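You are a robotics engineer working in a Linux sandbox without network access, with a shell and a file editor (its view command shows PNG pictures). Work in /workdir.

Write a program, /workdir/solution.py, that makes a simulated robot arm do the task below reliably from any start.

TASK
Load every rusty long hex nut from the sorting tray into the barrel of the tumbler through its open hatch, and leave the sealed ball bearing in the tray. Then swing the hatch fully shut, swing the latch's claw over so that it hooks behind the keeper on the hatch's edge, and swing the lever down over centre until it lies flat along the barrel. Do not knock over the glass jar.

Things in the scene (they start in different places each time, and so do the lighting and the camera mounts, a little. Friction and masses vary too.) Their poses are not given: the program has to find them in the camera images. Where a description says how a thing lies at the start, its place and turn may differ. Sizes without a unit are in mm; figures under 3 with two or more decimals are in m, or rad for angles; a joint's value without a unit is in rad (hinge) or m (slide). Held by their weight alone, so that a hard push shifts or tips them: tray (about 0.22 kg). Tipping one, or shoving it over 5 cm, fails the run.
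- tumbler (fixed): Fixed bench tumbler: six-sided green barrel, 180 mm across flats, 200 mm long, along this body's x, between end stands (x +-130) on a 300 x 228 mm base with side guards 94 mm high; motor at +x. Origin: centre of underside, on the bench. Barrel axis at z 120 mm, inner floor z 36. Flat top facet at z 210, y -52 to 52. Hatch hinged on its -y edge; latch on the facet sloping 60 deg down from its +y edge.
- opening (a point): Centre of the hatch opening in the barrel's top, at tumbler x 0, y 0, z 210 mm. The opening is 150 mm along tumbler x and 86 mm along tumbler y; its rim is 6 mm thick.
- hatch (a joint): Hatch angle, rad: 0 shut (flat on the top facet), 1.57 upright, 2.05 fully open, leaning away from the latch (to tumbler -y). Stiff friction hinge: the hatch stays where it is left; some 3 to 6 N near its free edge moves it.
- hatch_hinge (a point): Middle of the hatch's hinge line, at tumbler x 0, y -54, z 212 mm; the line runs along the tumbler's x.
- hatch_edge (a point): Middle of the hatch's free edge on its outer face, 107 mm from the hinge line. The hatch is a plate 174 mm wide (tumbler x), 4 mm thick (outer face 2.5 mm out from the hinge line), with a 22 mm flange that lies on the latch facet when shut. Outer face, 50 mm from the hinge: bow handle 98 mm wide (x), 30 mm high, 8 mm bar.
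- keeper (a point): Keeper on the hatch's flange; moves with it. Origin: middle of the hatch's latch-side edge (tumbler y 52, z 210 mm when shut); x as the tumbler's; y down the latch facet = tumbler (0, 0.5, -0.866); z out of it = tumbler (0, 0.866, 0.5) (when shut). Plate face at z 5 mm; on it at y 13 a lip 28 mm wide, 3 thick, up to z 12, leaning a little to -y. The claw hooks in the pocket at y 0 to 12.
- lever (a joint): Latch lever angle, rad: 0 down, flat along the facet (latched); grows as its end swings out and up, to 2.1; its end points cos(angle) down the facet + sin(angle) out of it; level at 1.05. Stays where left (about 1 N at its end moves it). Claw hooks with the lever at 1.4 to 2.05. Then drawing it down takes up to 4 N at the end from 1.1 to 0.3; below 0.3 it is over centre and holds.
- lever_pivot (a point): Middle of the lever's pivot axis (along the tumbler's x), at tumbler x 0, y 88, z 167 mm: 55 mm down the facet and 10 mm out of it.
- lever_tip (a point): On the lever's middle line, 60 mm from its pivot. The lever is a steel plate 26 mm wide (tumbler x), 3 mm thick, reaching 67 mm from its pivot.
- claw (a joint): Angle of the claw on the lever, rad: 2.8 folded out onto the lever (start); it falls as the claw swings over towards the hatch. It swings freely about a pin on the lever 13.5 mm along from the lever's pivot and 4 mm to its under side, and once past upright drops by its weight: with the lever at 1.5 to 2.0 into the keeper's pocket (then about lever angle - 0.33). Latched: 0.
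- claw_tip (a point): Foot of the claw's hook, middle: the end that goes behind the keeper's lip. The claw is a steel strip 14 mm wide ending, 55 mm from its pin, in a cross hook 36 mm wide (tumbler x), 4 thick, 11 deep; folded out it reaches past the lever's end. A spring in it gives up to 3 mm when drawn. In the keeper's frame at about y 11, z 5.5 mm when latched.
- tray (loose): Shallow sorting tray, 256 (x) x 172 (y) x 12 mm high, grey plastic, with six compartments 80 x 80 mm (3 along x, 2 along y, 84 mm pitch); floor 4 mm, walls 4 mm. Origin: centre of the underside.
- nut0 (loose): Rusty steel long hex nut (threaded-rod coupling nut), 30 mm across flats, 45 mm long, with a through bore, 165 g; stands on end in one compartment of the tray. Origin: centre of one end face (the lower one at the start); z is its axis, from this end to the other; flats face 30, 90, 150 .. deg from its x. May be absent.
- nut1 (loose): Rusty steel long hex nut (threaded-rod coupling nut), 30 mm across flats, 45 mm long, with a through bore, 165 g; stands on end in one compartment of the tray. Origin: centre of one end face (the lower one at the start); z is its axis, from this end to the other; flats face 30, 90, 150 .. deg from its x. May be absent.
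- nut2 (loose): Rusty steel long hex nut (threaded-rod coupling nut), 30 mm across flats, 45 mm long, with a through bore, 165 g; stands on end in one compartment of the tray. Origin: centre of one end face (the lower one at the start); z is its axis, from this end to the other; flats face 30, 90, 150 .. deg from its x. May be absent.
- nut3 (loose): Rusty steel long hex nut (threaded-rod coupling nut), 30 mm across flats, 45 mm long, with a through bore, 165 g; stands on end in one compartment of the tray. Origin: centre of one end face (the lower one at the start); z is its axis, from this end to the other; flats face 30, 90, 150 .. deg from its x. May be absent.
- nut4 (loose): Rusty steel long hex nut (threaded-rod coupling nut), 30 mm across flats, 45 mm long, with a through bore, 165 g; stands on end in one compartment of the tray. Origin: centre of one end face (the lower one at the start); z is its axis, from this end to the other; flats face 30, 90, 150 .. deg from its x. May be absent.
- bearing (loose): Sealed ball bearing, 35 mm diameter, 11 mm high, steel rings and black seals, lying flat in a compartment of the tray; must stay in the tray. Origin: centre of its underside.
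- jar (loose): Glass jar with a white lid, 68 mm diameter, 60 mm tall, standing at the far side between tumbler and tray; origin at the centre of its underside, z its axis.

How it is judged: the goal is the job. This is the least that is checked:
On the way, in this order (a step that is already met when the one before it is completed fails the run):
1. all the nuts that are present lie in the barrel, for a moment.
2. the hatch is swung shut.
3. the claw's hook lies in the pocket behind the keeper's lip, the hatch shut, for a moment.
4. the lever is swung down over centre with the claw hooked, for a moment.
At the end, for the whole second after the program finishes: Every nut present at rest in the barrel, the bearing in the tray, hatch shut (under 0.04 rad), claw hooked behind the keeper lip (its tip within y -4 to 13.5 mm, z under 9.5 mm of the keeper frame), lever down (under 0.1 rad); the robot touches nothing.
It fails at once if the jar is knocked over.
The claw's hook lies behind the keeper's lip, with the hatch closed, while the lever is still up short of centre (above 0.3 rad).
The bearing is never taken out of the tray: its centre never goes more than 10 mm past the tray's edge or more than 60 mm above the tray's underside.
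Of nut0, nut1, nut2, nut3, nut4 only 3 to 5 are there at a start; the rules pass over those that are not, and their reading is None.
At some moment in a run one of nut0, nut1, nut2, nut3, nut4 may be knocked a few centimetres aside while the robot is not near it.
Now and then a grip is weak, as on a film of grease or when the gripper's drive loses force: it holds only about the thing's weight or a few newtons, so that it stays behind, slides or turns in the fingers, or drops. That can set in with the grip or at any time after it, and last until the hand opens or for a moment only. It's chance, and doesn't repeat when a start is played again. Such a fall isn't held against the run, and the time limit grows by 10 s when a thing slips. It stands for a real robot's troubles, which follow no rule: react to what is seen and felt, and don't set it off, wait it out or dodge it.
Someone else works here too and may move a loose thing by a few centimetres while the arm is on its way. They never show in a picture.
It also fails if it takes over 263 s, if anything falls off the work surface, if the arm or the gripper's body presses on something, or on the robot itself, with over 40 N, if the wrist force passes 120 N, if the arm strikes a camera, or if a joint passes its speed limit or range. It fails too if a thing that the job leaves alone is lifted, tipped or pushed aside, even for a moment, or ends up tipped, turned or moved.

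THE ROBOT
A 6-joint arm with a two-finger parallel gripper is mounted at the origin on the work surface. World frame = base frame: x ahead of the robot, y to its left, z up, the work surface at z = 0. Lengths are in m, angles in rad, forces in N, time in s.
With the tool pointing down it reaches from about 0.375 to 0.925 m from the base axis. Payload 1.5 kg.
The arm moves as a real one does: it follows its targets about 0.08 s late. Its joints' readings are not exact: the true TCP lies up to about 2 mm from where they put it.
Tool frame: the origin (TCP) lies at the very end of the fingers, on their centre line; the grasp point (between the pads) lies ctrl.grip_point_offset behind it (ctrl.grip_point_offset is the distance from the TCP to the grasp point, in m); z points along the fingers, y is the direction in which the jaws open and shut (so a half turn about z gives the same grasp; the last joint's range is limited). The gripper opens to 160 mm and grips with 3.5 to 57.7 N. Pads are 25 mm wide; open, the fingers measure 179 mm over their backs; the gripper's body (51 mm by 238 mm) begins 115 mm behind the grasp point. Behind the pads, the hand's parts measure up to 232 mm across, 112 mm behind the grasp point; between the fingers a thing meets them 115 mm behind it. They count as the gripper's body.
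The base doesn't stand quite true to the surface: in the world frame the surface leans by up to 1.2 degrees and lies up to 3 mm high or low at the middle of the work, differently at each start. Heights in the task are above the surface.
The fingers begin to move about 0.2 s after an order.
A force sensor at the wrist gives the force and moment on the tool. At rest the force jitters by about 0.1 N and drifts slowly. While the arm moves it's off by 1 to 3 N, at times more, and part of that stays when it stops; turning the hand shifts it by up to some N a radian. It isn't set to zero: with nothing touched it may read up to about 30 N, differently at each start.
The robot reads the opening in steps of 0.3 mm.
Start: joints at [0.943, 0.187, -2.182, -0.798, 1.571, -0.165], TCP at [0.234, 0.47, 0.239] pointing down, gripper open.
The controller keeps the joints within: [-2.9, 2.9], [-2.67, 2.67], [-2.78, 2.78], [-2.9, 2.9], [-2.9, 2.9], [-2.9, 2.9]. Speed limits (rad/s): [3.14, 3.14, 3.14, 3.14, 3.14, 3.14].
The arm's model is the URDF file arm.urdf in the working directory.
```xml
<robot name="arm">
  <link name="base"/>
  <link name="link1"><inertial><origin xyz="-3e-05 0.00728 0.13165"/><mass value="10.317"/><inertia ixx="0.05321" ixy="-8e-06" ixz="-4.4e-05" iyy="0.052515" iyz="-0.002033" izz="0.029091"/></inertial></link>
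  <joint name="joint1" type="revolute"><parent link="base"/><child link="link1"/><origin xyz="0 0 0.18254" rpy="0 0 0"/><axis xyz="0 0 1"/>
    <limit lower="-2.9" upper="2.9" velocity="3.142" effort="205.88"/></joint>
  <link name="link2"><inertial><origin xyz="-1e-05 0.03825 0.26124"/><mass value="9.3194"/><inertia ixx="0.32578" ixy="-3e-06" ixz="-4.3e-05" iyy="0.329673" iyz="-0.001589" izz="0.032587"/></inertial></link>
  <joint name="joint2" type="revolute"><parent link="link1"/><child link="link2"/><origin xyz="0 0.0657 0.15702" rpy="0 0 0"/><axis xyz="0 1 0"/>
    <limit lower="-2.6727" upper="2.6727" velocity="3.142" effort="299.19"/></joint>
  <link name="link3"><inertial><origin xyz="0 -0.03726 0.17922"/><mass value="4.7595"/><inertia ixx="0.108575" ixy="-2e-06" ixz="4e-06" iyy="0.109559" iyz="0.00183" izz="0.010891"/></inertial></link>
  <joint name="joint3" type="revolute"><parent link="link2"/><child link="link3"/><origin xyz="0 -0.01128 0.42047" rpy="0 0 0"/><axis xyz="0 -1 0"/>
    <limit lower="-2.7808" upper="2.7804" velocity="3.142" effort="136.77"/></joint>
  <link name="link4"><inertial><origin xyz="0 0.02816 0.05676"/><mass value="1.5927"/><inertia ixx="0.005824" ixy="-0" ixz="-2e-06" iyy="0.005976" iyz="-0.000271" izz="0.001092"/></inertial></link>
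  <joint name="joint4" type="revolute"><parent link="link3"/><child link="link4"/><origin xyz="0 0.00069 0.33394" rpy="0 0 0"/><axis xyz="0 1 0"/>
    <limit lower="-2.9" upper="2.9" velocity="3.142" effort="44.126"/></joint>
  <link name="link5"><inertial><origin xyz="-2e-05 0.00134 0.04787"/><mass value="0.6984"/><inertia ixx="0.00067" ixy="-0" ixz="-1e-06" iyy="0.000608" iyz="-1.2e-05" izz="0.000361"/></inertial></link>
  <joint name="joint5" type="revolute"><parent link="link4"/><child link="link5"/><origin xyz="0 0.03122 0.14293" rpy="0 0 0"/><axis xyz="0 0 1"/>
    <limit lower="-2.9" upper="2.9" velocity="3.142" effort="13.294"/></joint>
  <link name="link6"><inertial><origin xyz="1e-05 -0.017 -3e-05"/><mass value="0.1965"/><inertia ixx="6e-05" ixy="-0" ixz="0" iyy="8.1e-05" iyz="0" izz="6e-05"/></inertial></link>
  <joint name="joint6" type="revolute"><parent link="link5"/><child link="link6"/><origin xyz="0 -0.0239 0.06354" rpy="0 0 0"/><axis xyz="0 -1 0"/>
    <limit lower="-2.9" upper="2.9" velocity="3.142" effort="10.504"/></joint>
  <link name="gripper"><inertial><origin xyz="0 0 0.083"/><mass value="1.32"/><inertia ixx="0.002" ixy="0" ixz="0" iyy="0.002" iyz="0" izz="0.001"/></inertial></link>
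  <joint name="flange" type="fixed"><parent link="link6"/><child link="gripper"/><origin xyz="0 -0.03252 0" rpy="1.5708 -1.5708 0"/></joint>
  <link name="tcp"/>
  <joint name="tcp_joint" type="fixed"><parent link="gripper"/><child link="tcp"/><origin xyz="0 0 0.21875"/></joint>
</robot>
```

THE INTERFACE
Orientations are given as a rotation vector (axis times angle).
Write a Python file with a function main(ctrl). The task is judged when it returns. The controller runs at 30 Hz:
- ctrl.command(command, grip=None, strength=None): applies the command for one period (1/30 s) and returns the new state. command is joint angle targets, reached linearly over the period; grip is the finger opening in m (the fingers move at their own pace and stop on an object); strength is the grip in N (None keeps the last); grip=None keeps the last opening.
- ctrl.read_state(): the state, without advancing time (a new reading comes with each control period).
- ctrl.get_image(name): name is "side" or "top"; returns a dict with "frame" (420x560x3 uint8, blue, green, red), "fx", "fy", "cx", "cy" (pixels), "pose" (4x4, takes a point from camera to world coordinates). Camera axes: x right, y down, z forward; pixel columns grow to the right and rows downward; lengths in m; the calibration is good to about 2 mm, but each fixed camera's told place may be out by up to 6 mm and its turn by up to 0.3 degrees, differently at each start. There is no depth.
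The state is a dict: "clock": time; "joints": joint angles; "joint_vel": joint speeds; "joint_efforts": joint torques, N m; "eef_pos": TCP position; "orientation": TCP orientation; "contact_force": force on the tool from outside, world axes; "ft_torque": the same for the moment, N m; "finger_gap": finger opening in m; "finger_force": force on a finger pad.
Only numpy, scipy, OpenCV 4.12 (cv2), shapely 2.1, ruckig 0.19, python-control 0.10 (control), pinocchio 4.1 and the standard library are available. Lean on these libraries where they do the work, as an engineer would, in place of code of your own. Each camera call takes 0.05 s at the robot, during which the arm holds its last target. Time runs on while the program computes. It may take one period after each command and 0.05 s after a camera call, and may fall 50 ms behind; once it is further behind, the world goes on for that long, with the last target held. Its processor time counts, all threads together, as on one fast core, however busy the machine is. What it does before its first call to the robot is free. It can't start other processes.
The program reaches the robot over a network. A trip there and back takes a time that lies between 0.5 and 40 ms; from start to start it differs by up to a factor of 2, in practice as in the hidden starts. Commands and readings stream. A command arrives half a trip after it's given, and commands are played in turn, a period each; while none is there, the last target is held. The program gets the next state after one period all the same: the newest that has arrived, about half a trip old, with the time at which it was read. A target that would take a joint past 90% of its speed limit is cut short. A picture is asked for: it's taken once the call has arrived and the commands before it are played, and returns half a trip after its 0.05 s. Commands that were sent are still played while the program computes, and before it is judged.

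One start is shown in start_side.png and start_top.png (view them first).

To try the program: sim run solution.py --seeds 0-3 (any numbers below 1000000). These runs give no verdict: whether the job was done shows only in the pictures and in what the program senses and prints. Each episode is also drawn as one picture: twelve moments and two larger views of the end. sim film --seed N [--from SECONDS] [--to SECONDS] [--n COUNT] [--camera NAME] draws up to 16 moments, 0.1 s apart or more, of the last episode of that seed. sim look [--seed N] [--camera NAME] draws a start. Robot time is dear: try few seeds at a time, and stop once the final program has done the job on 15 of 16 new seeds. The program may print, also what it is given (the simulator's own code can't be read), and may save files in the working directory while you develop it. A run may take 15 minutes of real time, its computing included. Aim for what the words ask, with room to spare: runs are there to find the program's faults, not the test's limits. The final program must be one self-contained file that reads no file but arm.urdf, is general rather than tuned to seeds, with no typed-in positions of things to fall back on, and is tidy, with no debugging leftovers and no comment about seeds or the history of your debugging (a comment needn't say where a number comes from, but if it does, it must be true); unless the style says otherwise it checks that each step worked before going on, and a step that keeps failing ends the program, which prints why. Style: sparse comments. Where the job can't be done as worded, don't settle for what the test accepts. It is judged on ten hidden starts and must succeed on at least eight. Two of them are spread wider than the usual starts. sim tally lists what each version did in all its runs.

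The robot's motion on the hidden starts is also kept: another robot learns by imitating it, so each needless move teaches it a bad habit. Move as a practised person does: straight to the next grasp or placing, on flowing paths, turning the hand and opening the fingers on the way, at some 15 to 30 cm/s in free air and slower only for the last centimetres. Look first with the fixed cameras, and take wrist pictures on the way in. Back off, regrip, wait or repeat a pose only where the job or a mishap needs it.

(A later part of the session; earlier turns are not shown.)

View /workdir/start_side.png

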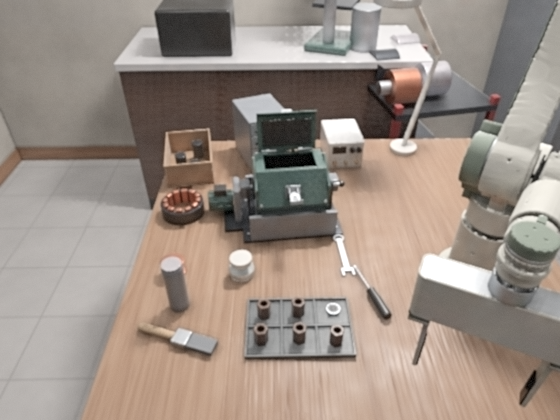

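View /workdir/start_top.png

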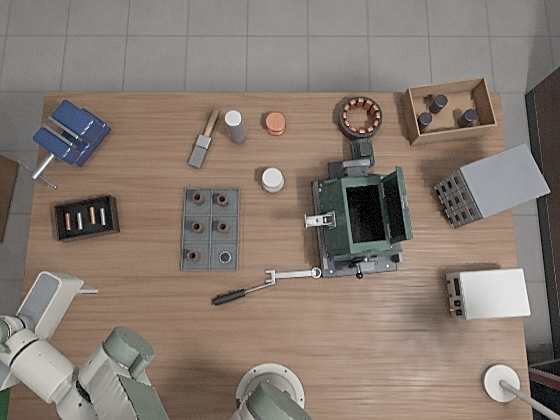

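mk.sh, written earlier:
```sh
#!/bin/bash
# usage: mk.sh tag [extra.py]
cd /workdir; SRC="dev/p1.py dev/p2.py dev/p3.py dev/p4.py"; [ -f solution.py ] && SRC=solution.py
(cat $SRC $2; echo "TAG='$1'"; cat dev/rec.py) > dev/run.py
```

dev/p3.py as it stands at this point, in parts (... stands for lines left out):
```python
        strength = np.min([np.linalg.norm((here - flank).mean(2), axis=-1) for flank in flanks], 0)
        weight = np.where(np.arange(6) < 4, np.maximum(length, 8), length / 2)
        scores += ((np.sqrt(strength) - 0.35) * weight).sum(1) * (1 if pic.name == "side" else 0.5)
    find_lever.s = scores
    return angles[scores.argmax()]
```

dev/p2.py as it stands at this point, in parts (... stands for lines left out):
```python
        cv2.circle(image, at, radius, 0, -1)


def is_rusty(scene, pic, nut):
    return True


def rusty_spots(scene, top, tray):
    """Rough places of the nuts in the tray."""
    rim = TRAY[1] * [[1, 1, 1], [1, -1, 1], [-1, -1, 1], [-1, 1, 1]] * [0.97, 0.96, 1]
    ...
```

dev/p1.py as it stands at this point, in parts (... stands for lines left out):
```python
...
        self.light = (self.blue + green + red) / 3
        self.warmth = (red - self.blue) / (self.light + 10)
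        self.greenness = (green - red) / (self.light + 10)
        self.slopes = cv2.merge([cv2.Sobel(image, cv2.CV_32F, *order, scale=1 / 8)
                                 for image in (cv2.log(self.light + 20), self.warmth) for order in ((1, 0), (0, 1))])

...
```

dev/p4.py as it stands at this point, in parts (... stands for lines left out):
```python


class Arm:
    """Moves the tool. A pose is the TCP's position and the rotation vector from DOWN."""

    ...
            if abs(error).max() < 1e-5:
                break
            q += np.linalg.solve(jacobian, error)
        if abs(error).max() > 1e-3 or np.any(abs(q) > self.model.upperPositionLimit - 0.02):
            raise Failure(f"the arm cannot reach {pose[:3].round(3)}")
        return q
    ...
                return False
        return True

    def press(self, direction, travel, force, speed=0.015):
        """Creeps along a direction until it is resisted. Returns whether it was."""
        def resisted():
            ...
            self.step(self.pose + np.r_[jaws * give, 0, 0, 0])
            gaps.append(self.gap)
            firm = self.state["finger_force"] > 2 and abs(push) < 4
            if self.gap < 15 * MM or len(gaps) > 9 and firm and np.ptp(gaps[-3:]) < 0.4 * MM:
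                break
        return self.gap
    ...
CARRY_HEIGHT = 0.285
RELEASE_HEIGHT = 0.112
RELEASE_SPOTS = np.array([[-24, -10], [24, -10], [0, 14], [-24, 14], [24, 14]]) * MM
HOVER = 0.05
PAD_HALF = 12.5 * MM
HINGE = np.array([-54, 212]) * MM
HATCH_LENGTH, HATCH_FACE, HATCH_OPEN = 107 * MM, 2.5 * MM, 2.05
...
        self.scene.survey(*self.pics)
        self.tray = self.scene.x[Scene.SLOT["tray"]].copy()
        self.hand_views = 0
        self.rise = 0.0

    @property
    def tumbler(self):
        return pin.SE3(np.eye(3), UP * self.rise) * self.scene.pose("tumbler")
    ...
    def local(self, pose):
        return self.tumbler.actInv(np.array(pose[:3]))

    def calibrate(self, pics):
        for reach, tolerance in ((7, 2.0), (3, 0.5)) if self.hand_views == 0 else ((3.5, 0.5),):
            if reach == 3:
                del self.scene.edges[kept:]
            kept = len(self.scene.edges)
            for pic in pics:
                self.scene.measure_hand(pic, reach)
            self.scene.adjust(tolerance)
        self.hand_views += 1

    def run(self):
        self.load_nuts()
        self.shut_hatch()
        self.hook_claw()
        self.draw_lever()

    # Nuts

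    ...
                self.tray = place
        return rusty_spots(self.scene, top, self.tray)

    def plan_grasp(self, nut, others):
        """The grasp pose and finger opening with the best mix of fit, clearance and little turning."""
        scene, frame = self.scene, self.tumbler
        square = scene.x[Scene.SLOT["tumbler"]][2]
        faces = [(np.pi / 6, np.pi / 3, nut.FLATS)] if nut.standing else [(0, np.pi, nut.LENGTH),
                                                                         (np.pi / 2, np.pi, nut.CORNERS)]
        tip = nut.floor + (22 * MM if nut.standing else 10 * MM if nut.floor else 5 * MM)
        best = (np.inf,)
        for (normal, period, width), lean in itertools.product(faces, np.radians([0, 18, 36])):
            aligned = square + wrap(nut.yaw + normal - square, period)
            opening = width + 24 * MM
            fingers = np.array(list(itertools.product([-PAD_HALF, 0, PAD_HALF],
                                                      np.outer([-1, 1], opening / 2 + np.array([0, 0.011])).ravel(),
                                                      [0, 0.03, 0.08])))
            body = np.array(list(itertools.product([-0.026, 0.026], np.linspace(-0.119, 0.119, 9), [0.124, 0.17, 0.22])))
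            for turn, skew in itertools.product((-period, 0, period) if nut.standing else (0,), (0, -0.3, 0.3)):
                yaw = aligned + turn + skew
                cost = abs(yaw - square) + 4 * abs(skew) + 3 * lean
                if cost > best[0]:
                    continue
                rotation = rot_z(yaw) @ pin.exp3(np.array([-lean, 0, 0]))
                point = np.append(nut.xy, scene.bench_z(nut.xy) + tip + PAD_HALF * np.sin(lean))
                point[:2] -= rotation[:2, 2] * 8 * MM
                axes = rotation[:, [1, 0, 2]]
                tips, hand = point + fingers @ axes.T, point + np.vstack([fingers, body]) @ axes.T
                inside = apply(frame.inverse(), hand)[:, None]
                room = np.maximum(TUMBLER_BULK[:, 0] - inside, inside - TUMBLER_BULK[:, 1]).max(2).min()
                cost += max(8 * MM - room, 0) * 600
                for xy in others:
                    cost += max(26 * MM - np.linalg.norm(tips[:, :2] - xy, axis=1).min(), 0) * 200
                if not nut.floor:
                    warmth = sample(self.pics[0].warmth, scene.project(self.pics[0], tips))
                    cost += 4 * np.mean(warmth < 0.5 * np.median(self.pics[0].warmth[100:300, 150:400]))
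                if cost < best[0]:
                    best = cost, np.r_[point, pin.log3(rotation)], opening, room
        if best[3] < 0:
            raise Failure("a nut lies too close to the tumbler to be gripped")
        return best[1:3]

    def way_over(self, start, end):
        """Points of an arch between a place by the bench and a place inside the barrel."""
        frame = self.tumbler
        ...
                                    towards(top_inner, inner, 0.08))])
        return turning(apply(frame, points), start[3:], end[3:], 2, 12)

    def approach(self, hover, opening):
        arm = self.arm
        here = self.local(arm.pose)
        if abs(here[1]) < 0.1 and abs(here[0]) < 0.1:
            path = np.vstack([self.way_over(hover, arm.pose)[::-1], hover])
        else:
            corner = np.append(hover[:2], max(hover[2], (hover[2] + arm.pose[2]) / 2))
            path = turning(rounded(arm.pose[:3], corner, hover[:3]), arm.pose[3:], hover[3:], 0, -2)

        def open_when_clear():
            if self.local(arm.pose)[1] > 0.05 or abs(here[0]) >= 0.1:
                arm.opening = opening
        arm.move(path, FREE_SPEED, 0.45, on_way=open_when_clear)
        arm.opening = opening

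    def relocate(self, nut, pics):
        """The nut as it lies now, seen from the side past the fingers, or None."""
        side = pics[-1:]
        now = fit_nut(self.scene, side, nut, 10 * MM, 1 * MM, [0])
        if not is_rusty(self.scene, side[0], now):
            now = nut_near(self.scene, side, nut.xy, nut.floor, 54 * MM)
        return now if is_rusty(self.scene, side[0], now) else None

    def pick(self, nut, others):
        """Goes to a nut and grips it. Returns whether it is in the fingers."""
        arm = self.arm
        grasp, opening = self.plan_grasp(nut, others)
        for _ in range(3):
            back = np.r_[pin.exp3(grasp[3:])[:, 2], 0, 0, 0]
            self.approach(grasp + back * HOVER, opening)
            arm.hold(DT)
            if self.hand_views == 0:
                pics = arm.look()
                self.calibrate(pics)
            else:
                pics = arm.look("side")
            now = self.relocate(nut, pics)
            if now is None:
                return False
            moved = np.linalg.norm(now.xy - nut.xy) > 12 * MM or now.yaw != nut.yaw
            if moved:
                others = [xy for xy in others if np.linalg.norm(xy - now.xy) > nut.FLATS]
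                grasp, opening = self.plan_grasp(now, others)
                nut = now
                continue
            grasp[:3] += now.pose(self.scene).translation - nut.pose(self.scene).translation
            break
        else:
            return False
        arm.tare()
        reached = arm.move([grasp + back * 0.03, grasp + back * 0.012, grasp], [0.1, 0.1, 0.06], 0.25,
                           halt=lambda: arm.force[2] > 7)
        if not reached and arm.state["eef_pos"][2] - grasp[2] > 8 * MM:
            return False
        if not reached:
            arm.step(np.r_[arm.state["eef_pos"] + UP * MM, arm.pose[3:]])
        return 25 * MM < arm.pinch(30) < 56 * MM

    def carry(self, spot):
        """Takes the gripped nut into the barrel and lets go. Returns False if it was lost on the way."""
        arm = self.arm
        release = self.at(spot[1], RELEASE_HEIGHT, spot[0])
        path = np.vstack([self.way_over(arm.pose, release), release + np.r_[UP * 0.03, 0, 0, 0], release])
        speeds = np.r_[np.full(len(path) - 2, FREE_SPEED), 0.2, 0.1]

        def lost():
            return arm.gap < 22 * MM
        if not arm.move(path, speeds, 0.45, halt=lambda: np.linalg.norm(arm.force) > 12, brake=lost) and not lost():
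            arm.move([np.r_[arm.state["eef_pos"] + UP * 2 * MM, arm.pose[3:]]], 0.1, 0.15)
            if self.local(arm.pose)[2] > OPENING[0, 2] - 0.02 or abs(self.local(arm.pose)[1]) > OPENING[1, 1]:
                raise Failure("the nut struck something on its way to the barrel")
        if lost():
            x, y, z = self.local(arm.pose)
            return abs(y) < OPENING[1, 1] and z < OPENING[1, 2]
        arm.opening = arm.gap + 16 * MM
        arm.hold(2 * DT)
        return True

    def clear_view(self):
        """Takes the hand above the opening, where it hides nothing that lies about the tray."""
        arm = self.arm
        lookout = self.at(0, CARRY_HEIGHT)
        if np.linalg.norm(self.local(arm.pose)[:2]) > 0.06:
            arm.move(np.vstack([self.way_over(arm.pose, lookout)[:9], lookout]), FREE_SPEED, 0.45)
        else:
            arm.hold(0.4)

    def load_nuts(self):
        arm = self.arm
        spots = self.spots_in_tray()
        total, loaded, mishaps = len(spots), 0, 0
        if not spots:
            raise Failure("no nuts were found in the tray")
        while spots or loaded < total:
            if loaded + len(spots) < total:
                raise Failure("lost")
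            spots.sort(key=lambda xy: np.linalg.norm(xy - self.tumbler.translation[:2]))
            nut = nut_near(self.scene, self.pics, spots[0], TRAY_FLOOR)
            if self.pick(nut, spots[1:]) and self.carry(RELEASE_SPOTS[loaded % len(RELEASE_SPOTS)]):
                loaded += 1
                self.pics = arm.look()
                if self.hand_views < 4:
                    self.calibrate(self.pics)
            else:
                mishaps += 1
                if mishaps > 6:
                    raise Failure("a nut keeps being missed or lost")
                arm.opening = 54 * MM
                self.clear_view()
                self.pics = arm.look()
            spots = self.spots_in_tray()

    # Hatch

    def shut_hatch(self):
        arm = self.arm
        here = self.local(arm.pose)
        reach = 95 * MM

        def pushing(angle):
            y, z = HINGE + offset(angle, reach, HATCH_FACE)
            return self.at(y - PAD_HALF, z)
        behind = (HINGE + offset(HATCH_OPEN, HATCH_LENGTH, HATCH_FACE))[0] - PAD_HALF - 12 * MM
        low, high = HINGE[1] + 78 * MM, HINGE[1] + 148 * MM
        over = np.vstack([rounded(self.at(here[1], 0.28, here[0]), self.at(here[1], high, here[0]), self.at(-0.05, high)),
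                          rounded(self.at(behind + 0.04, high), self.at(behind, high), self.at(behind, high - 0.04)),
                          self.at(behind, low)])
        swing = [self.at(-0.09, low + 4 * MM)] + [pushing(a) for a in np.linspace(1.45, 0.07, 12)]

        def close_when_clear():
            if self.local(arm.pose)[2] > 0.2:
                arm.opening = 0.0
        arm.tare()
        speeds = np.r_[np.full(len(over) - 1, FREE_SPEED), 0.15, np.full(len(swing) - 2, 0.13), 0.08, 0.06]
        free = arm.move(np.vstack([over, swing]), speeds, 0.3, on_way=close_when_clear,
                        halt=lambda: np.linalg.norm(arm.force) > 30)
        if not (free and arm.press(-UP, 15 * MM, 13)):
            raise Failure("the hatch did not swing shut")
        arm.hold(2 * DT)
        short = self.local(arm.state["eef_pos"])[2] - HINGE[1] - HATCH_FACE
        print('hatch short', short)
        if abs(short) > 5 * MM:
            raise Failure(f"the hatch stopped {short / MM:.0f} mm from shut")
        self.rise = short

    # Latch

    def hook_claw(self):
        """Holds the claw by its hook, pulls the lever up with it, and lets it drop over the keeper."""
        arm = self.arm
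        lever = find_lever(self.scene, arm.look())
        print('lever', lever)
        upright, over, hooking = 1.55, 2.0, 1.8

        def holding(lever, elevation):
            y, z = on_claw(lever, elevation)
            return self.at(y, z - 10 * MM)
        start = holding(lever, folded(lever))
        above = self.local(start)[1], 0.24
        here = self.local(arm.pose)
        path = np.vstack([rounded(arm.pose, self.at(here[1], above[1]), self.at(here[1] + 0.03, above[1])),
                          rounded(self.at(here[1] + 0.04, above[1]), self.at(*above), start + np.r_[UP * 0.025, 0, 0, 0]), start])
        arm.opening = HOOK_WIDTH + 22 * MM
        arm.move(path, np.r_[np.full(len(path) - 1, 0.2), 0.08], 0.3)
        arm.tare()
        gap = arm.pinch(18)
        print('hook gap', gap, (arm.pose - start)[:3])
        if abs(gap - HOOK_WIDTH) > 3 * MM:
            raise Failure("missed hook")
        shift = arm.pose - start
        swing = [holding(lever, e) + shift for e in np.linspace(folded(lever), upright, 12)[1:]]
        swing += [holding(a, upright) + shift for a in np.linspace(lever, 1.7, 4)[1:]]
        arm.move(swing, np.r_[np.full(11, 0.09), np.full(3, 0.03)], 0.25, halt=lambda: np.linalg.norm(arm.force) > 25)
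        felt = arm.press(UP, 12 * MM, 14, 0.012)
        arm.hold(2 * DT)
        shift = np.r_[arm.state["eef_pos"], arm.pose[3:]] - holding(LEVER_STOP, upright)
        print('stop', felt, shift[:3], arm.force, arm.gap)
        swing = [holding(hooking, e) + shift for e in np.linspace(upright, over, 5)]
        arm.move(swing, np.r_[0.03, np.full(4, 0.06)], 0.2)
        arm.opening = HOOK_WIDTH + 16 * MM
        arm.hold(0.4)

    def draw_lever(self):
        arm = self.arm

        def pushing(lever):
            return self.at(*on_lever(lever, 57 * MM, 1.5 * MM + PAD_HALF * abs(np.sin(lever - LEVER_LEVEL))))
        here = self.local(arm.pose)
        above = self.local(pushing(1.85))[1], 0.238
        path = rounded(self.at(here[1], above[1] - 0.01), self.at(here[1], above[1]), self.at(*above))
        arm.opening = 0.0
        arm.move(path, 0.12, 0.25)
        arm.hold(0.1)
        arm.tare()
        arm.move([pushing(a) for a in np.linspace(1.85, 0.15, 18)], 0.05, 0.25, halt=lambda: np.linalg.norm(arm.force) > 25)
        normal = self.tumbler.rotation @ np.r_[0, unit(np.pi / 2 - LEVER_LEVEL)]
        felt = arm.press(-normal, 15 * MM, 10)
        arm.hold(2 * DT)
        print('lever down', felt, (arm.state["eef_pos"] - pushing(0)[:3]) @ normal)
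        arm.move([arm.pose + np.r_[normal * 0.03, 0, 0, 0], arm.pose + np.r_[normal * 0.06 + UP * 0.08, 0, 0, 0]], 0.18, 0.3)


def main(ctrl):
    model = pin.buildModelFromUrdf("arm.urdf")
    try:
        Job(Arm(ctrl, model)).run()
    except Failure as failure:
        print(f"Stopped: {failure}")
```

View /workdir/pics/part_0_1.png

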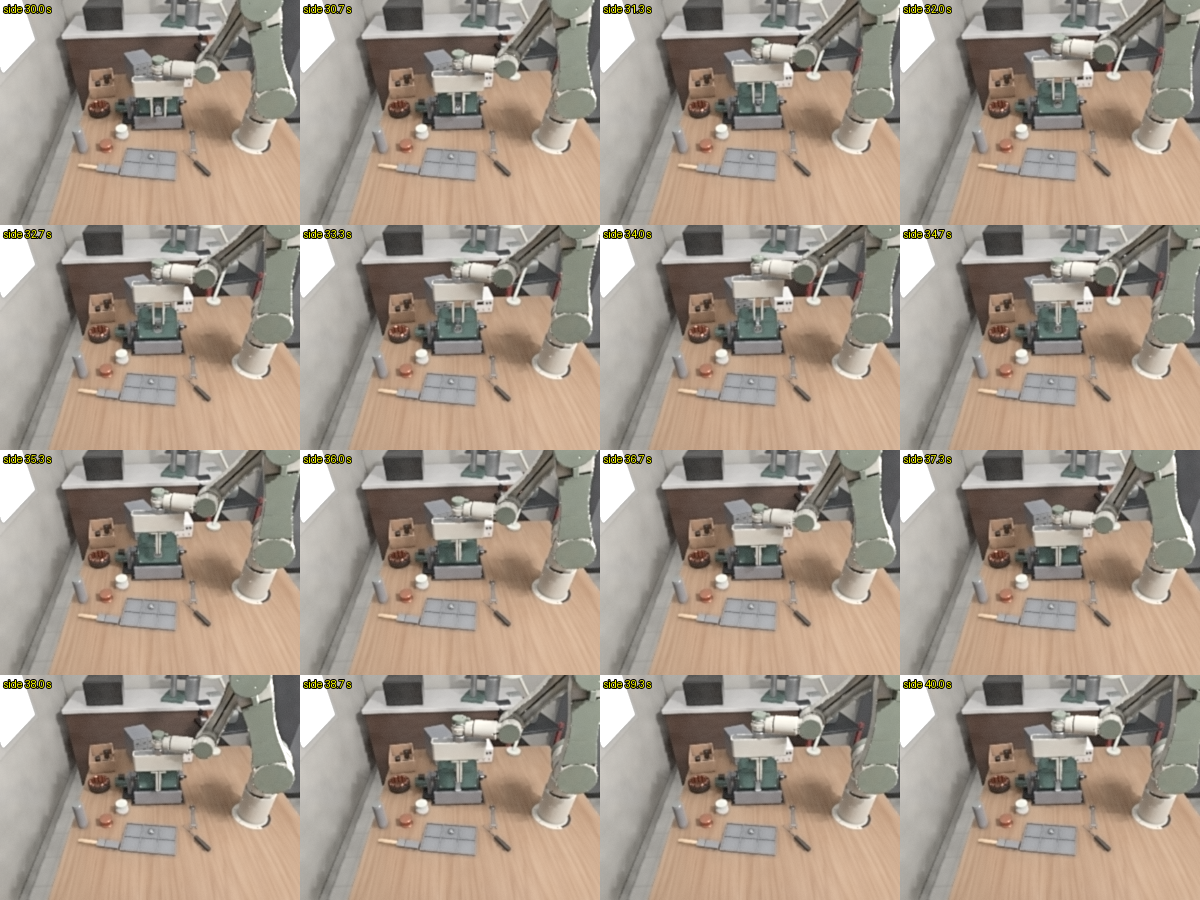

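```bash
cd /workdir; python - <<'E'
s=open('dev/p1.py').read()+open('dev/p2.py').read()+open('dev/p3.py').read()+open('dev/p4.py').read()
s=s.replace("    find_lever.s = scores\n","")
def sub(a,b,new):
    global s
    i=s.index(a);j=s.index(b,i) if b else len(s);s=s[:i]+new+s[j:]
sub("def is_rusty","def rusty_spots",'''def rustiness(scene, pic, nut):
    """Share of the nut's outline that is filled with brown, darker than the wood."""
    pose = nut.pose(scene)
    corners = scene.project(pic, apply(pose, nut.visible_edges(scene.eye(pic, pose))[0]))
    centre = scene.project(pic, pose.translation)
    inner, outer = (np.vstack([centre + (corners - centre) * k for k in ks]) for ks in ((0.3, 0.6), (1.7, 2.2)))
    warm = sample(pic.warmth, inner) > 0.4 * pic.wood_warmth
    dark = sample(pic.light, inner) < 0.85 * np.percentile(sample(pic.light, outer), 70)
    return np.mean(warm & dark)


def fallen_nut(scene, pics, earlier, hidden, tray):
    """The likeliest nut among the places on the bench that have changed since the earlier pictures."""
    step = 4 * MM
    low = np.array([0.2, -0.55])
    xy = low + step * np.stack(np.meshgrid(np.arange(170), np.arange(290)), -1)
    points = np.dstack([xy, scene.bench_z(xy) + Nut.FLATS / 2])
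    changes = []
    for pic, before, mask in zip(pics, earlier, hidden):
        change = np.log((pic.light + 20) / (before.light + 20))
        change -= (cv2.medianBlur(np.uint8(np.clip(change * 100 + 128, 0, 255)), 35) - 128.0) / 100
        change = np.where(mask, np.nan, abs(cv2.GaussianBlur(change, None, 2)))
        changes.append(cv2.remap(change, np.float32(scene.project(pic, points)), None, cv2.INTER_NEAREST))
    change = np.nan_to_num(np.fmin(*changes) + 0.3 * np.fmax(*changes))
    for pose, box in ((scene.on_bench(*tray), TRAY), (scene.pose("tumbler"), BASE)):
        change[np.all(abs(apply(pose.inverse(), points)[..., :2]) < box[1, :2] - 15 * MM, -1)] = 0
    found = []
    for at in itertools.islice(peaks(change, 0.12, 8), 4):
        place = low + at * step
        uv = np.int32([scene.project(pic, points[at[1], at[0]]) for pic in pics])
        seeing = [pic for pic, mask, (u, v) in zip(pics, hidden, uv) if not mask[v, u]]
        nut = nut_near(scene, seeing, place, 0.0, 18 * MM)
        rust = np.mean([rustiness(scene, pic, nut) for pic in seeing])
        print('cand', place, change[at[1], at[0]], nut.standing, nut.score, rust, len(seeing))
        if rust > 0.5 and nut.score > 4 * len(seeing):
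            found.append(nut)
    return max(found, key=lambda n: n.score, default=None)


''')
s=s.replace("""        self.slopes = cv2""","""        self.wood_warmth = np.percentile(self.warmth[::6, ::6], 80)
        self.slopes = cv2""")
s=s.replace("0.5 * np.median(self.pics[0].warmth[100:300, 150:400])","0.5 * self.pics[0].wood_warmth")
s=s.replace("class Arm:",'''def claw_is_over(scene, side):
    """Whether the claw's strip crosses the green between the lever's bracket and the keeper."""
    def greenness(x):
        strip = [(x, *on_lever(0, -along, 4 * MM)) for along in np.linspace(18, 26, 5) * MM]
        return sample(side.greenness, scene.project(side, apply(scene.pose("tumbler"), strip))).mean()
    print('green', greenness(0), greenness(0.035), greenness(-0.035))
    return greenness(0) < 0.25 * (greenness(-0.035) + greenness(0.035))


class Arm:''')
sub("    def press(","    def pinch",'''    def relax(self):
        """Takes up the pose the tool has been stopped at."""
        self.step(np.r_[self.state["eef_pos"], self.pose[3:]])

''')
s=s.replace("upperPositionLimit - 0.02","upperPositionLimit - 0.005").replace("len(gaps) > 9 and firm","len(gaps) > 4 and firm")
sub("    def calibrate(","    def run(",'''    def calibrate(self, pics):
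        scene = self.scene
        kept = len(scene.edges)
        for reach, tolerance in ((3.5, 0.5),) if self.hand_views else ((7, 2.0), (3, 0.5)):
            del scene.edges[kept:]
            for pic in pics:
                scene.measure_hand(pic, reach)
            scene.adjust(tolerance)
        self.hand_views += 1

''')
s=s.replace("""        self.hook_claw()
        self.draw_lever()
""","""        self.latch()
""")
sub("    def plan_grasp","    def way_over",'''    def plan_grasp(self, nut, others):
        """The grasp pose and finger opening with the best mix of fit, clearance and little turning."""
        scene, frame, top = self.scene, self.tumbler, self.pics[0]
        square = scene.x[Scene.SLOT["tumbler"]][2]
        by_tray = np.all(abs(scene.on_bench(*self.tray).actInv(np.append(nut.xy, 0))[:2]) < TRAY[1, :2] + 0.03)
        if nut.standing:
            tip, faces = nut.floor + 22 * MM, [(np.pi / 6 + k * np.pi / 3, nut.FLATS, 0) for k in range(3)]
        else:
            tip = TRAY[1, 2] + 3 * MM if by_tray else 5 * MM
            faces = [(0, nut.LENGTH, 0), (np.pi / 2, nut.CORNERS, 2 * by_tray)]
        body = list(itertools.product([-0.026, 0.026], np.linspace(-0.119, 0.119, 9), [0.124, 0.17, 0.22]))
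        best = (np.inf,)
        for lean, skew, (normal, width, cost) in itertools.product([0, 0.3, -0.3, 0.6], [0, -0.3, 0.3], faces):
            turn = wrap(nut.yaw + normal - square, np.pi) + skew
            cost += abs(turn) + 4 * abs(skew) + 3 * abs(lean)
            if cost > best[0]:
                continue
            opening = width + 24 * MM
            rotation = rot_z(square + turn) @ pin.exp3(np.array([-lean, 0, 0]))
            point = np.append(nut.xy - rotation[:2, 2] * 8 * MM, scene.bench_z(nut.xy) + tip + PAD_HALF * abs(np.sin(lean)))
            fingers = list(itertools.product([-PAD_HALF, 0, PAD_HALF],
                                             np.outer([-1, 1], [opening / 2, opening / 2 + 0.011]).ravel(),
                                             [0, 0.03, 0.08]))
            hand = point + np.array(fingers + body) @ rotation[:, [1, 0, 2]].T
            tips = hand[:len(fingers):3]
            inside = apply(frame.inverse(), hand)[:, None]
            room = min(np.maximum(TUMBLER_BULK[:, 0] - inside, inside - TUMBLER_BULK[:, 1]).max(2).min(),
                       np.linalg.norm(point[:2] + WRIST_LENGTH * rotation[:2, 2]) - NEAREST_REACH)
            cost += 600 * max(8 * MM - room, 0)
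            cost += 200 * sum(max(26 * MM - np.linalg.norm(tips[:, :2] - xy, axis=1).min(), 0) for xy in others)
            if not nut.floor:
                cost += 4 * np.mean(sample(top.warmth, scene.project(top, tips)) < 0.5 * top.wood_warmth)
            if cost < best[0]:
                best = cost, np.r_[point, pin.log3(rotation)], opening, room
        if best[3] < 0:
            raise Failure("a nut lies where the hand cannot get at it")
        return best[1:3]

''')
sub("    def approach(",None,'''    def approach(self, hover, opening):
        arm = self.arm
        leaving = np.linalg.norm(self.local(arm.pose)[:2]) < 0.1
        if leaving:
            path = np.vstack([self.way_over(hover, arm.pose)[::-1], hover])
        else:
            corner = np.append(hover[:2], max(hover[2], (hover[2] + arm.pose[2]) / 2))
            path = turning(rounded(arm.pose[:3], corner, hover[:3]), arm.pose[3:], hover[3:], 0, -2)

        def open_when_clear():
            if not leaving or self.local(arm.pose)[2] > OPENING[1, 2]:
                arm.opening = opening
        arm.move(path, FREE_SPEED, 0.45, on_way=open_when_clear)

    def relocate(self, nut, side):
        """The nut as it lies now, seen from the side past the fingers, or None."""
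        scene = self.scene
        now = fit_nut(scene, [side], nut, 10 * MM, 1 * MM, [0])
        print('reloc', nut.standing, round(nut.score), round(now.score), round(rustiness(scene, side, now), 2), ((now.xy - nut.xy) / MM).round(1))
        if rustiness(scene, side, now) < 0.6 or now.score < 0.25 * nut.score:
            now = nut_near(scene, [side], nut.xy, nut.floor, 54 * MM)
            print('  wide', now.standing, round(now.score), round(rustiness(scene, side, now), 2), ((now.xy - nut.xy) / MM).round(1))
        return now if rustiness(scene, side, now) >= 0.6 and now.score > 0.25 * nut.score else None

    def pick(self, nut, others):
        """Goes to a nut and grips it. Returns whether it is in the fingers."""
        arm, scene = self.arm, self.scene
        for _ in range(2):
            grasp, opening = self.plan_grasp(nut, others)
            planned = nut.pose(scene).translation
            back = np.r_[pin.exp3(grasp[3:])[:, 2], 0, 0, 0]
            self.approach(grasp + back * (HOVER_HEIGHT - grasp[2]) / back[2], opening)
            if self.hand_views:
                pics = arm.look("side")
            else:
                arm.hold(2 * DT)
                pics = arm.look()
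                self.calibrate(pics)
            now = self.relocate(nut, pics[-1])
            if now is None:
                return False
            if now.yaw == nut.yaw and now.standing == nut.standing:
                break
            nut, others = now, [xy for xy in others if np.linalg.norm(xy - now.xy) > nut.FLATS]
        else:
            return False
        grasp[:3] += now.pose(scene).translation - planned
        lead = grasp + back * (HOVER_HEIGHT - 0.012 - grasp[2]) / back[2]

        def close_on_arrival():
            if arm.pose[2] < grasp[2] + 3 * MM:
                arm.opening, arm.strength = 0.0, NUT_GRIP
        arm.tare()
        if not arm.move([lead, grasp + back * 0.012, grasp], [0.1, 0.1, 0.06], 0.25,
                        halt=lambda: arm.force[2] > 7, on_way=close_on_arrival):
            arm.relax()
            if arm.pose[2] > grasp[2] + 8 * MM:
                return False
        print('gap', arm.pinch(NUT_GRIP))
        return 25 * MM < arm.gap < 56 * MM

    def carry(self, spot):
        """Takes the gripped nut into the barrel and lets go. Returns False if it was lost on the way."""
        arm = self.arm
        release = self.at(spot[1], RELEASE_HEIGHT, spot[0])
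        path = np.vstack([self.way_over(arm.pose, release), self.at(spot[1], RELEASE_HEIGHT + 0.03, spot[0]), release])

        def lost():
            return arm.gap < 22 * MM

        def struck():
            return arm.force[2] > 8 or np.linalg.norm(arm.force) > 25
        arrived = arm.move(path, np.r_[np.full(len(path) - 2, FREE_SPEED), 0.2, 0.1], 0.45, halt=struck, brake=lost)
        _, y, z = self.local(arm.state["eef_pos"])
        inside = abs(y) < OPENING[1, 1] and z < OPENING[0, 2]
        if lost():
            return inside
        if not arrived:
            arm.relax()
            if not inside:
                raise Failure("the nut struck something on its way to the barrel")
        arm.opening = arm.gap + 16 * MM
        arm.hold(2 * DT)
        return True

    def clear_view(self):
        """Takes the hand above the opening, where it hides nothing that lies about the tray."""
        arm = self.arm
        lookout = self.at(0, CARRY_HEIGHT)
        if np.linalg.norm(self.local(arm.pose)[:2]) > 0.06:
            arch = self.way_over(arm.pose, lookout)[:9]
            arm.move(turning(np.vstack([arch, lookout])[:, :3], arm.pose[3:], lookout[3:], 2), FREE_SPEED, 0.45)
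        else:
            arm.hold(0.5)
        self.pics = arm.look()

    def search_bench(self):
        """Looks for a nut that has left the tray, if need be also where the arm stood in the way."""
        arm, scene = self.arm, self.scene
        for aside in (False, True):
            if aside:
                lookout = self.at(0.38, CARRY_HEIGHT)
                arm.move(np.vstack([self.way_over(lookout, arm.pose)[:8:-1], lookout]), FREE_SPEED, 0.45)
                self.pics = arm.look()
            hidden = [arm.shade(scene, now) | arm.shade(scene, before) for now, before in zip(self.pics, self.first)]
            nut = fallen_nut(scene, self.pics, self.first, hidden, self.tray)
            if nut:
                return nut
            if self.dropped_at_opening:
                break
        return None

    def load_nuts(self):
        arm = self.arm
        spots = self.spots_in_tray()
        total, loaded, mishaps = len(spots), 0, 0
        if not spots:
            raise Failure("no nuts were found in the tray")
        while spots or loaded < total:
            if loaded + len(spots) < total:
                nut = self.search_bench()
                if nut is None and not self.dropped_at_opening:
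                    raise Failure("a nut is missing and cannot be seen on the bench")
                self.dropped_at_opening = False
                if nut is None:
                    loaded += 1
                    continue
            else:
                spots.sort(key=lambda xy: np.linalg.norm(xy - arm.pose[:2]))
                nut = nut_near(self.scene, self.pics, spots.pop(0), TRAY_FLOOR)
            while True:
                gripped = self.pick(nut, spots)
                if gripped and self.carry(RELEASE_SPOTS[loaded % len(RELEASE_SPOTS)]):
                    loaded += 1
                    self.pics = arm.look()
                    if self.hand_views < 4:
                        self.calibrate(self.pics)
                    break
                mishaps += 1
                if mishaps > 7:
                    raise Failure("nuts keep being missed or lost")
                arm.opening = max(arm.gap, Nut.FLATS) + 20 * MM
                left_behind = gripped and arm.pose[2] < 0.16
                if not left_behind:
                    self.dropped_at_opening = gripped and self.local(arm.pose)[1] < OPENING[1, 1] + 0.02
                    self.clear_view()
                    break
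            spots = self.spots_in_tray()

    # Hatch

    def shut_hatch(self):
        """Pushes the hatch over from behind with the closed fingers, until it is felt to seat."""
        arm = self.arm
        x, y, _ = self.local(arm.pose)

        def pushing(angle):
            y, z = HINGE + offset(angle, HATCH_LENGTH - 12 * MM, HATCH_FACE)
            return self.at(y - PAD_HALF, z)
        behind = (HINGE + offset(HATCH_OPEN, HATCH_LENGTH, HATCH_FACE))[0] - PAD_HALF - 12 * MM
        low, high = HINGE[1] + 78 * MM, HINGE[1] + 148 * MM
        over = np.vstack([rounded(self.at(y, CARRY_HEIGHT, x), self.at(y, high, x), self.at(-0.05, high)),
                          rounded(self.at(behind + 0.04, high), self.at(behind, high), self.at(behind, high - 0.04)),
                          self.at(behind, low)])
        swing = [self.at(behind + 0.035, low + 4 * MM)] + [pushing(a) for a in np.r_[np.linspace(1.45, 0.07, 12), -0.08]]
        speeds = np.r_[np.full(len(over) - 1, FREE_SPEED), 0.15, np.full(len(swing) - 3, 0.13), 0.09, 0.06, 0.016]

        def close_when_clear():
            if self.local(arm.pose)[2] > OPENING[1, 2] - 0.03:
                arm.opening = 0.0

        def seated():
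            nearly = self.local(arm.pose)[2] < HINGE[1] + 0.012 and arm.gap < 5 * MM
            return nearly and arm.force[2] > 9 or np.linalg.norm(arm.force) > 30
        arm.tare()
        felt = not arm.move(np.vstack([over, swing]), speeds, 0.4, halt=seated, on_way=close_when_clear)
        short = self.local(arm.state["eef_pos"])[2] - HINGE[1] - HATCH_FACE
        print('hatch short', short)
        if not felt or abs(short) > 6 * MM:
            raise Failure("the hatch did not swing shut")
        self.rise = short

    # Latch

    def holding(self, lever, elevation):
        y, z = on_claw(lever, elevation)
        return self.at(y, z - 10 * MM)

    def swing_claw(self, lever):
        """Takes the claw by its hook, pulls the lever up with it and lets it drop over the keeper.

        The lever is pulled to its stop, which shows that the hook has not slipped, and eased back from there.
        """
        arm = self.arm
        start = self.holding(lever, folded(lever))
        x, y, z = self.local(arm.pose)
        _, y_start, z_start = self.local(start)
        top = max(z, z_start + 0.03, HINGE[1] + 0.035)
        path = np.vstack([rounded(arm.pose, self.at(y, top), self.at((y + y_start) / 2, top)),
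                          rounded(self.at((y + y_start) / 2, top), self.at(y_start, top), self.at(y_start, z_start + 0.025)),
                          start])
        arm.opening = HOOK_WIDTH + 22 * MM
        arm.tare()
        arrived = arm.move(path, np.r_[np.full(len(path) - 1, 0.2), 0.08], 0.35,
                           halt=lambda: self.local(arm.pose)[1] > 0.09 and arm.force[2] - free[2] > 10) if (free := -self.bias_free + arm.bias * 0) is None else None
''')
open('solution.py','w').write(s)
E
python - <<'E'
s=open('/workdir/solution.py').read()
i=s.index("        arm.opening = HOOK_WIDTH + 22 * MM\n        arm.tare()\n        arrived")
s=s[:i]+'''        arm.opening = HOOK_WIDTH + 22 * MM
        if not arm.move(path, np.r_[np.full(len(path) - 1, 0.2), 0.08], 0.35,
                        halt=lambda: self.local(arm.pose)[1] > 0.09 and arm.force[2] > 10):
            return False
        arm.hold(DT)
        arm.tare()
        print('hook gap', arm.pinch(HOOK_GRIP), (arm.pose - start)[:3])
        if abs(arm.gap - HOOK_WIDTH) > 3 * MM:
            return False
        shift = arm.pose - start
        lift = [self.holding(lever, e) for e in np.linspace(folded(lever), CLAW_UPRIGHT, 12)[1:]]
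        pull = [self.holding(a, CLAW_UPRIGHT) for a in np.linspace(lever, max(lever, 1.6), 4)[1:]]
        beyond = self.holding(LEVER_STOP, CLAW_UPRIGHT) + np.r_[UP * 7 * MM, 0, 0, 0]

        def slipped():
            return arm.gap < HOOK_WIDTH - 4 * MM
        arm.move(np.array(lift + pull + [beyond]) + shift, np.r_[np.full(11, 0.1), np.full(3, 0.04), 0.014], 0.25,
                 halt=lambda: -arm.force[2] > 16 or np.linalg.norm(arm.force) > 35 or slipped())
        shift = np.r_[arm.state["eef_pos"], arm.pose[3:]] - self.holding(LEVER_STOP, CLAW_UPRIGHT)
        print('stop', (shift[:3] / MM).round(1), arm.force.round(1), arm.gap)
        if slipped() or -arm.force[2] < 16 or shift[2] < -8 * MM:
            return False
        swing = [self.holding(LEVER_HOOKING, e) for e in np.linspace(CLAW_UPRIGHT, CLAW_OVER, 5)]
        arm.move(np.array(swing) + shift, np.r_[0.03, np.full(4, 0.06)], 0.2)
        arm.opening = HOOK_WIDTH + 12 * MM
        arm.hold(0.3)
        return True

    def draw_lever(self):
        """Presses the lever down flat with the closed fingers. Returns whether the claw was felt to draw."""
        arm = self.arm

        def pushing(lever):
            # The fingertip's corner meets the lever's face; on the lever's end it would jam.
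            radius = np.interp(lever, [0.9, 1.9], [56, 45]) * MM
            return self.at(*on_lever(lever, radius, 1.5 * MM + PAD_HALF * abs(np.sin(lever - LEVER_LEVEL))))
        y = self.local(arm.pose)[1]
        top, y_start = HINGE[1] + 0.026, self.local(pushing(LEVER_STOP))[1]
        path = np.vstack([rounded(arm.pose, self.at(y, top), self.at((y + y_start) / 2, top)),
                          rounded(self.at((y + y_start) / 2, top), self.at(y_start, top), pushing(LEVER_STOP))])
        swing = [pushing(a) for a in np.r_[np.linspace(2.0, 0.12, 19), -0.15]]
        felt = []

        def feel():
            arm.opening = 0.0
            radius = self.local(arm.state["eef_pos"])[1:] - LEVER_PIVOT
            force = (self.tumbler.rotation.T @ arm.force)[1:]
            felt.append((np.arctan2(radius[1], radius[0]) + LEVER_LEVEL, radius[0] * force[1] - radius[1] * force[0]))

        def seated():
            return felt[-1][0] < 0.4 and arm.force @ normal > 9 or np.linalg.norm(arm.force) > 30
        normal = self.tumbler.rotation @ np.r_[0, unit(np.pi / 2 - LEVER_LEVEL)]
        stopped = not arm.move(np.vstack([path, swing]), np.r_[np.full(len(path), 0.07), np.full(19, 0.055), 0.016], 0.25,
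                               halt=seated, on_way=feel)
        short = (arm.state["eef_pos"] - pushing(0)[:3]) @ normal
        angle, torque = np.array(felt).T
        print('lever down', stopped, short, [round(torque[(angle > a) & (angle < a + .2)].mean(), 3) for a in np.arange(.3, 2.1, .2)])
        if not stopped or abs(short) > 5 * MM:
            return False
        return True

    def withdraw(self):
        """Lifts the hand off the latch, out of the side camera's line of sight."""
        arm = self.arm
        _, y, z = self.local(arm.pose)
        path = rounded(arm.pose, self.at(y + 0.03, max(z + 0.03, 0.2)), self.at(y - 0.01, CARRY_HEIGHT + 0.01))
        arm.move(path, 0.22, 0.35)
        self.pics = arm.look()

    def latch(self):
        arm = self.arm
        for _ in range(4):
            lever = find_lever(self.scene, self.pics)
            print('lever', lever)
            if self.swing_claw(lever):
                drawn = self.draw_lever()
                self.withdraw()
                if claw_is_over(self.scene, self.pics[1]):
                    if not drawn:
                        raise Failure("the claw is over, but did not draw the hatch tight")
                    return
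            else:
                arm.relax()
                arm.opening = HOOK_WIDTH + 22 * MM
                arm.hold(0.3)
                _, y, _ = self.local(arm.pose)
                arm.move(rounded(arm.pose, self.at(y, CARRY_HEIGHT), self.at(0, CARRY_HEIGHT)), FREE_SPEED)
                self.pics = arm.look()
        raise Failure("the claw keeps slipping from the fingers")


def main(ctrl):
    model = pin.buildModelFromUrdf("arm.urdf")
    try:
        Job(Arm(ctrl, model)).run()
    except Failure as failure:
        print(f"Stopped: {failure}")
    else:
        print("The nuts are loaded and the hatch is latched.")
'''
s=s.replace("HOVER = 0.05\n","""HOVER_HEIGHT = 0.076
NEAREST_REACH, WRIST_LENGTH = 0.368, 0.315
NUT_GRIP, HOOK_GRIP = 30, 20
CLAW_UPRIGHT, CLAW_OVER, LEVER_HOOKING = 1.55, 2.0, 1.8
""").replace("        self.rise = 0.0\n","        self.rise = 0.0\n        self.dropped_at_opening = False\n")
open('/workdir/solution.py','w').write(s)
E
cat > dev/drop.py <<'E'


# dev only: the harness opens the fingers for a moment at chosen points of a carry
import random
_carry=Job.carry
PLAN=[]
def carry(self,spot):
    if not hasattr(self,'plan'): self.plan=list(DROPS)
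    arm=self.arm;real=arm.ctrl.command
    if self.plan:
        when=self.plan.pop(0);left=[None]
        def cmd(q,grip=None,strength=None):
            l=self.local(arm.pose)
            if left[0] is None and when and (l[2]>when[1] if when[0]=='z' else l[1]<when[1]):
                left[0]=4;print('DROP',when,l.round(3))
            if left[0]: left[0]-=1;grip=arm.gap+.008 if left[0]==3 else cmd.g;cmd.g=grip
            return real(q,grip=grip,strength=strength)
        arm.ctrl.command=cmd
    try:return _carry(self,spot)
    finally:arm.ctrl.command=real
Job.carry=carry
E
dev/mk.sh b; time sim run dev/run.py --seeds 3-5
```

```text
seed 3: ran (31.56 s, 1.14 s of it while the program computed)
  peaks (forces smoothed over 0.04 s; joint_speed as a share of its limit): {'wrist_N': 33.34, 'joint_speed': 0.38}
  printed:
    reloc True 25 12 0.94 [-2.  6.]
    gap 0.030008
    reloc True 27 15 0.81 [0. 3.]
    gap 0.030008
    reloc True 28 13 1.0 [0. 3.]
    gap 0.030008
    reloc True 32 21 1.0 [1. 3.]
    gap 0.030008
    hatch short -0.07883323394262615
    Stopped: the hatch did not swing shut
    data/run_2939220_b.pkl
seed 4: ran (50.21 s, 0.94 s of it while the program computed)
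  peaks (forces smoothed over 0.04 s; joint_speed as a share of its limit): {'wrist_N': 22.89, 'joint_speed': 0.42}
  printed:
    reloc True 21 15 1.0 [1. 3.]
    gap 0.030008
    reloc True 20 14 1.0 [1. 2.]
    gap 0.03069
    reloc True 20 15 0.91 [0. 2.]
    gap 0.03069
    reloc True 19 14 1.0 [0. 1.]
    gap 0.030008
    reloc True 19 16 1.0 [0. 5.]
    gap 0.030349
    hatch short 9.329779385245035e-05
    lever 0.7250000000000001
    hook gap 0.035805 [0.00000000e+00 0.00000000e+00 2.77555756e-17]
    stop [-1.8 -1.6  3.8] [ 15.2  -2.8 -16.2] 0.035464
    lever down True -0.0012128445695339652 [np.float64(0.035), np.float64(0.149), np.float64(0.224), np.float64(0.195), np.float64(0.136), np.float64(0.082), np.float64(0.073), np.float64(0.066), np.float64(0.068)]
    green -0.016123215 0.13123837 0.14206675
    The nuts are loaded and the hatch is latched.
    data/run_3129989_b.pkl
seed 5: ran (37.58 s, 1.14 s of it while the program computed)
  peaks (forces smoothed over 0.04 s; joint_speed as a share of its limit): {'wrist_N': 24.61, 'joint_speed': 0.33}
  printed:
    reloc True 31 17 0.99 [0. 4.]
    gap 0.030008
    reloc True 21 8 0.73 [0. 3.]
    gap 0.030008
    reloc True 25 9 0.84 [1. 3.]
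    gap 0.030008
    hatch short -0.00020249702117588813
    lever 1.0
    hook gap 0.035805 [0. 0. 0.]
    stop [-1.3  0.2  2.1] [ 11.8  -1.6 -17.4] 0.035805
    lever down True -0.0010166248833646827 [np.float64(0.024), np.float64(0.145), np.float64(0.222), np.float64(0.176), np.float64(0.132), np.float64(0.063), np.float64(0.059), np.float64(0.055), np.float64(0.05)]
    green -0.0040583056 0.15237911 0.15002832
    The nuts are loaded and the hatch is latched.
    data/run_3065644_b.pkl
seed 3 drawn, picture: /workdir/pics/film_30_3.png
seed 4 drawn, picture: /workdir/pics/film_30_4.png
seed 5 drawn, picture: /workdir/pics/film_30_5.png
3 run

real	1m10.670s
user	0m0.038s
sys	0m0.000s
```

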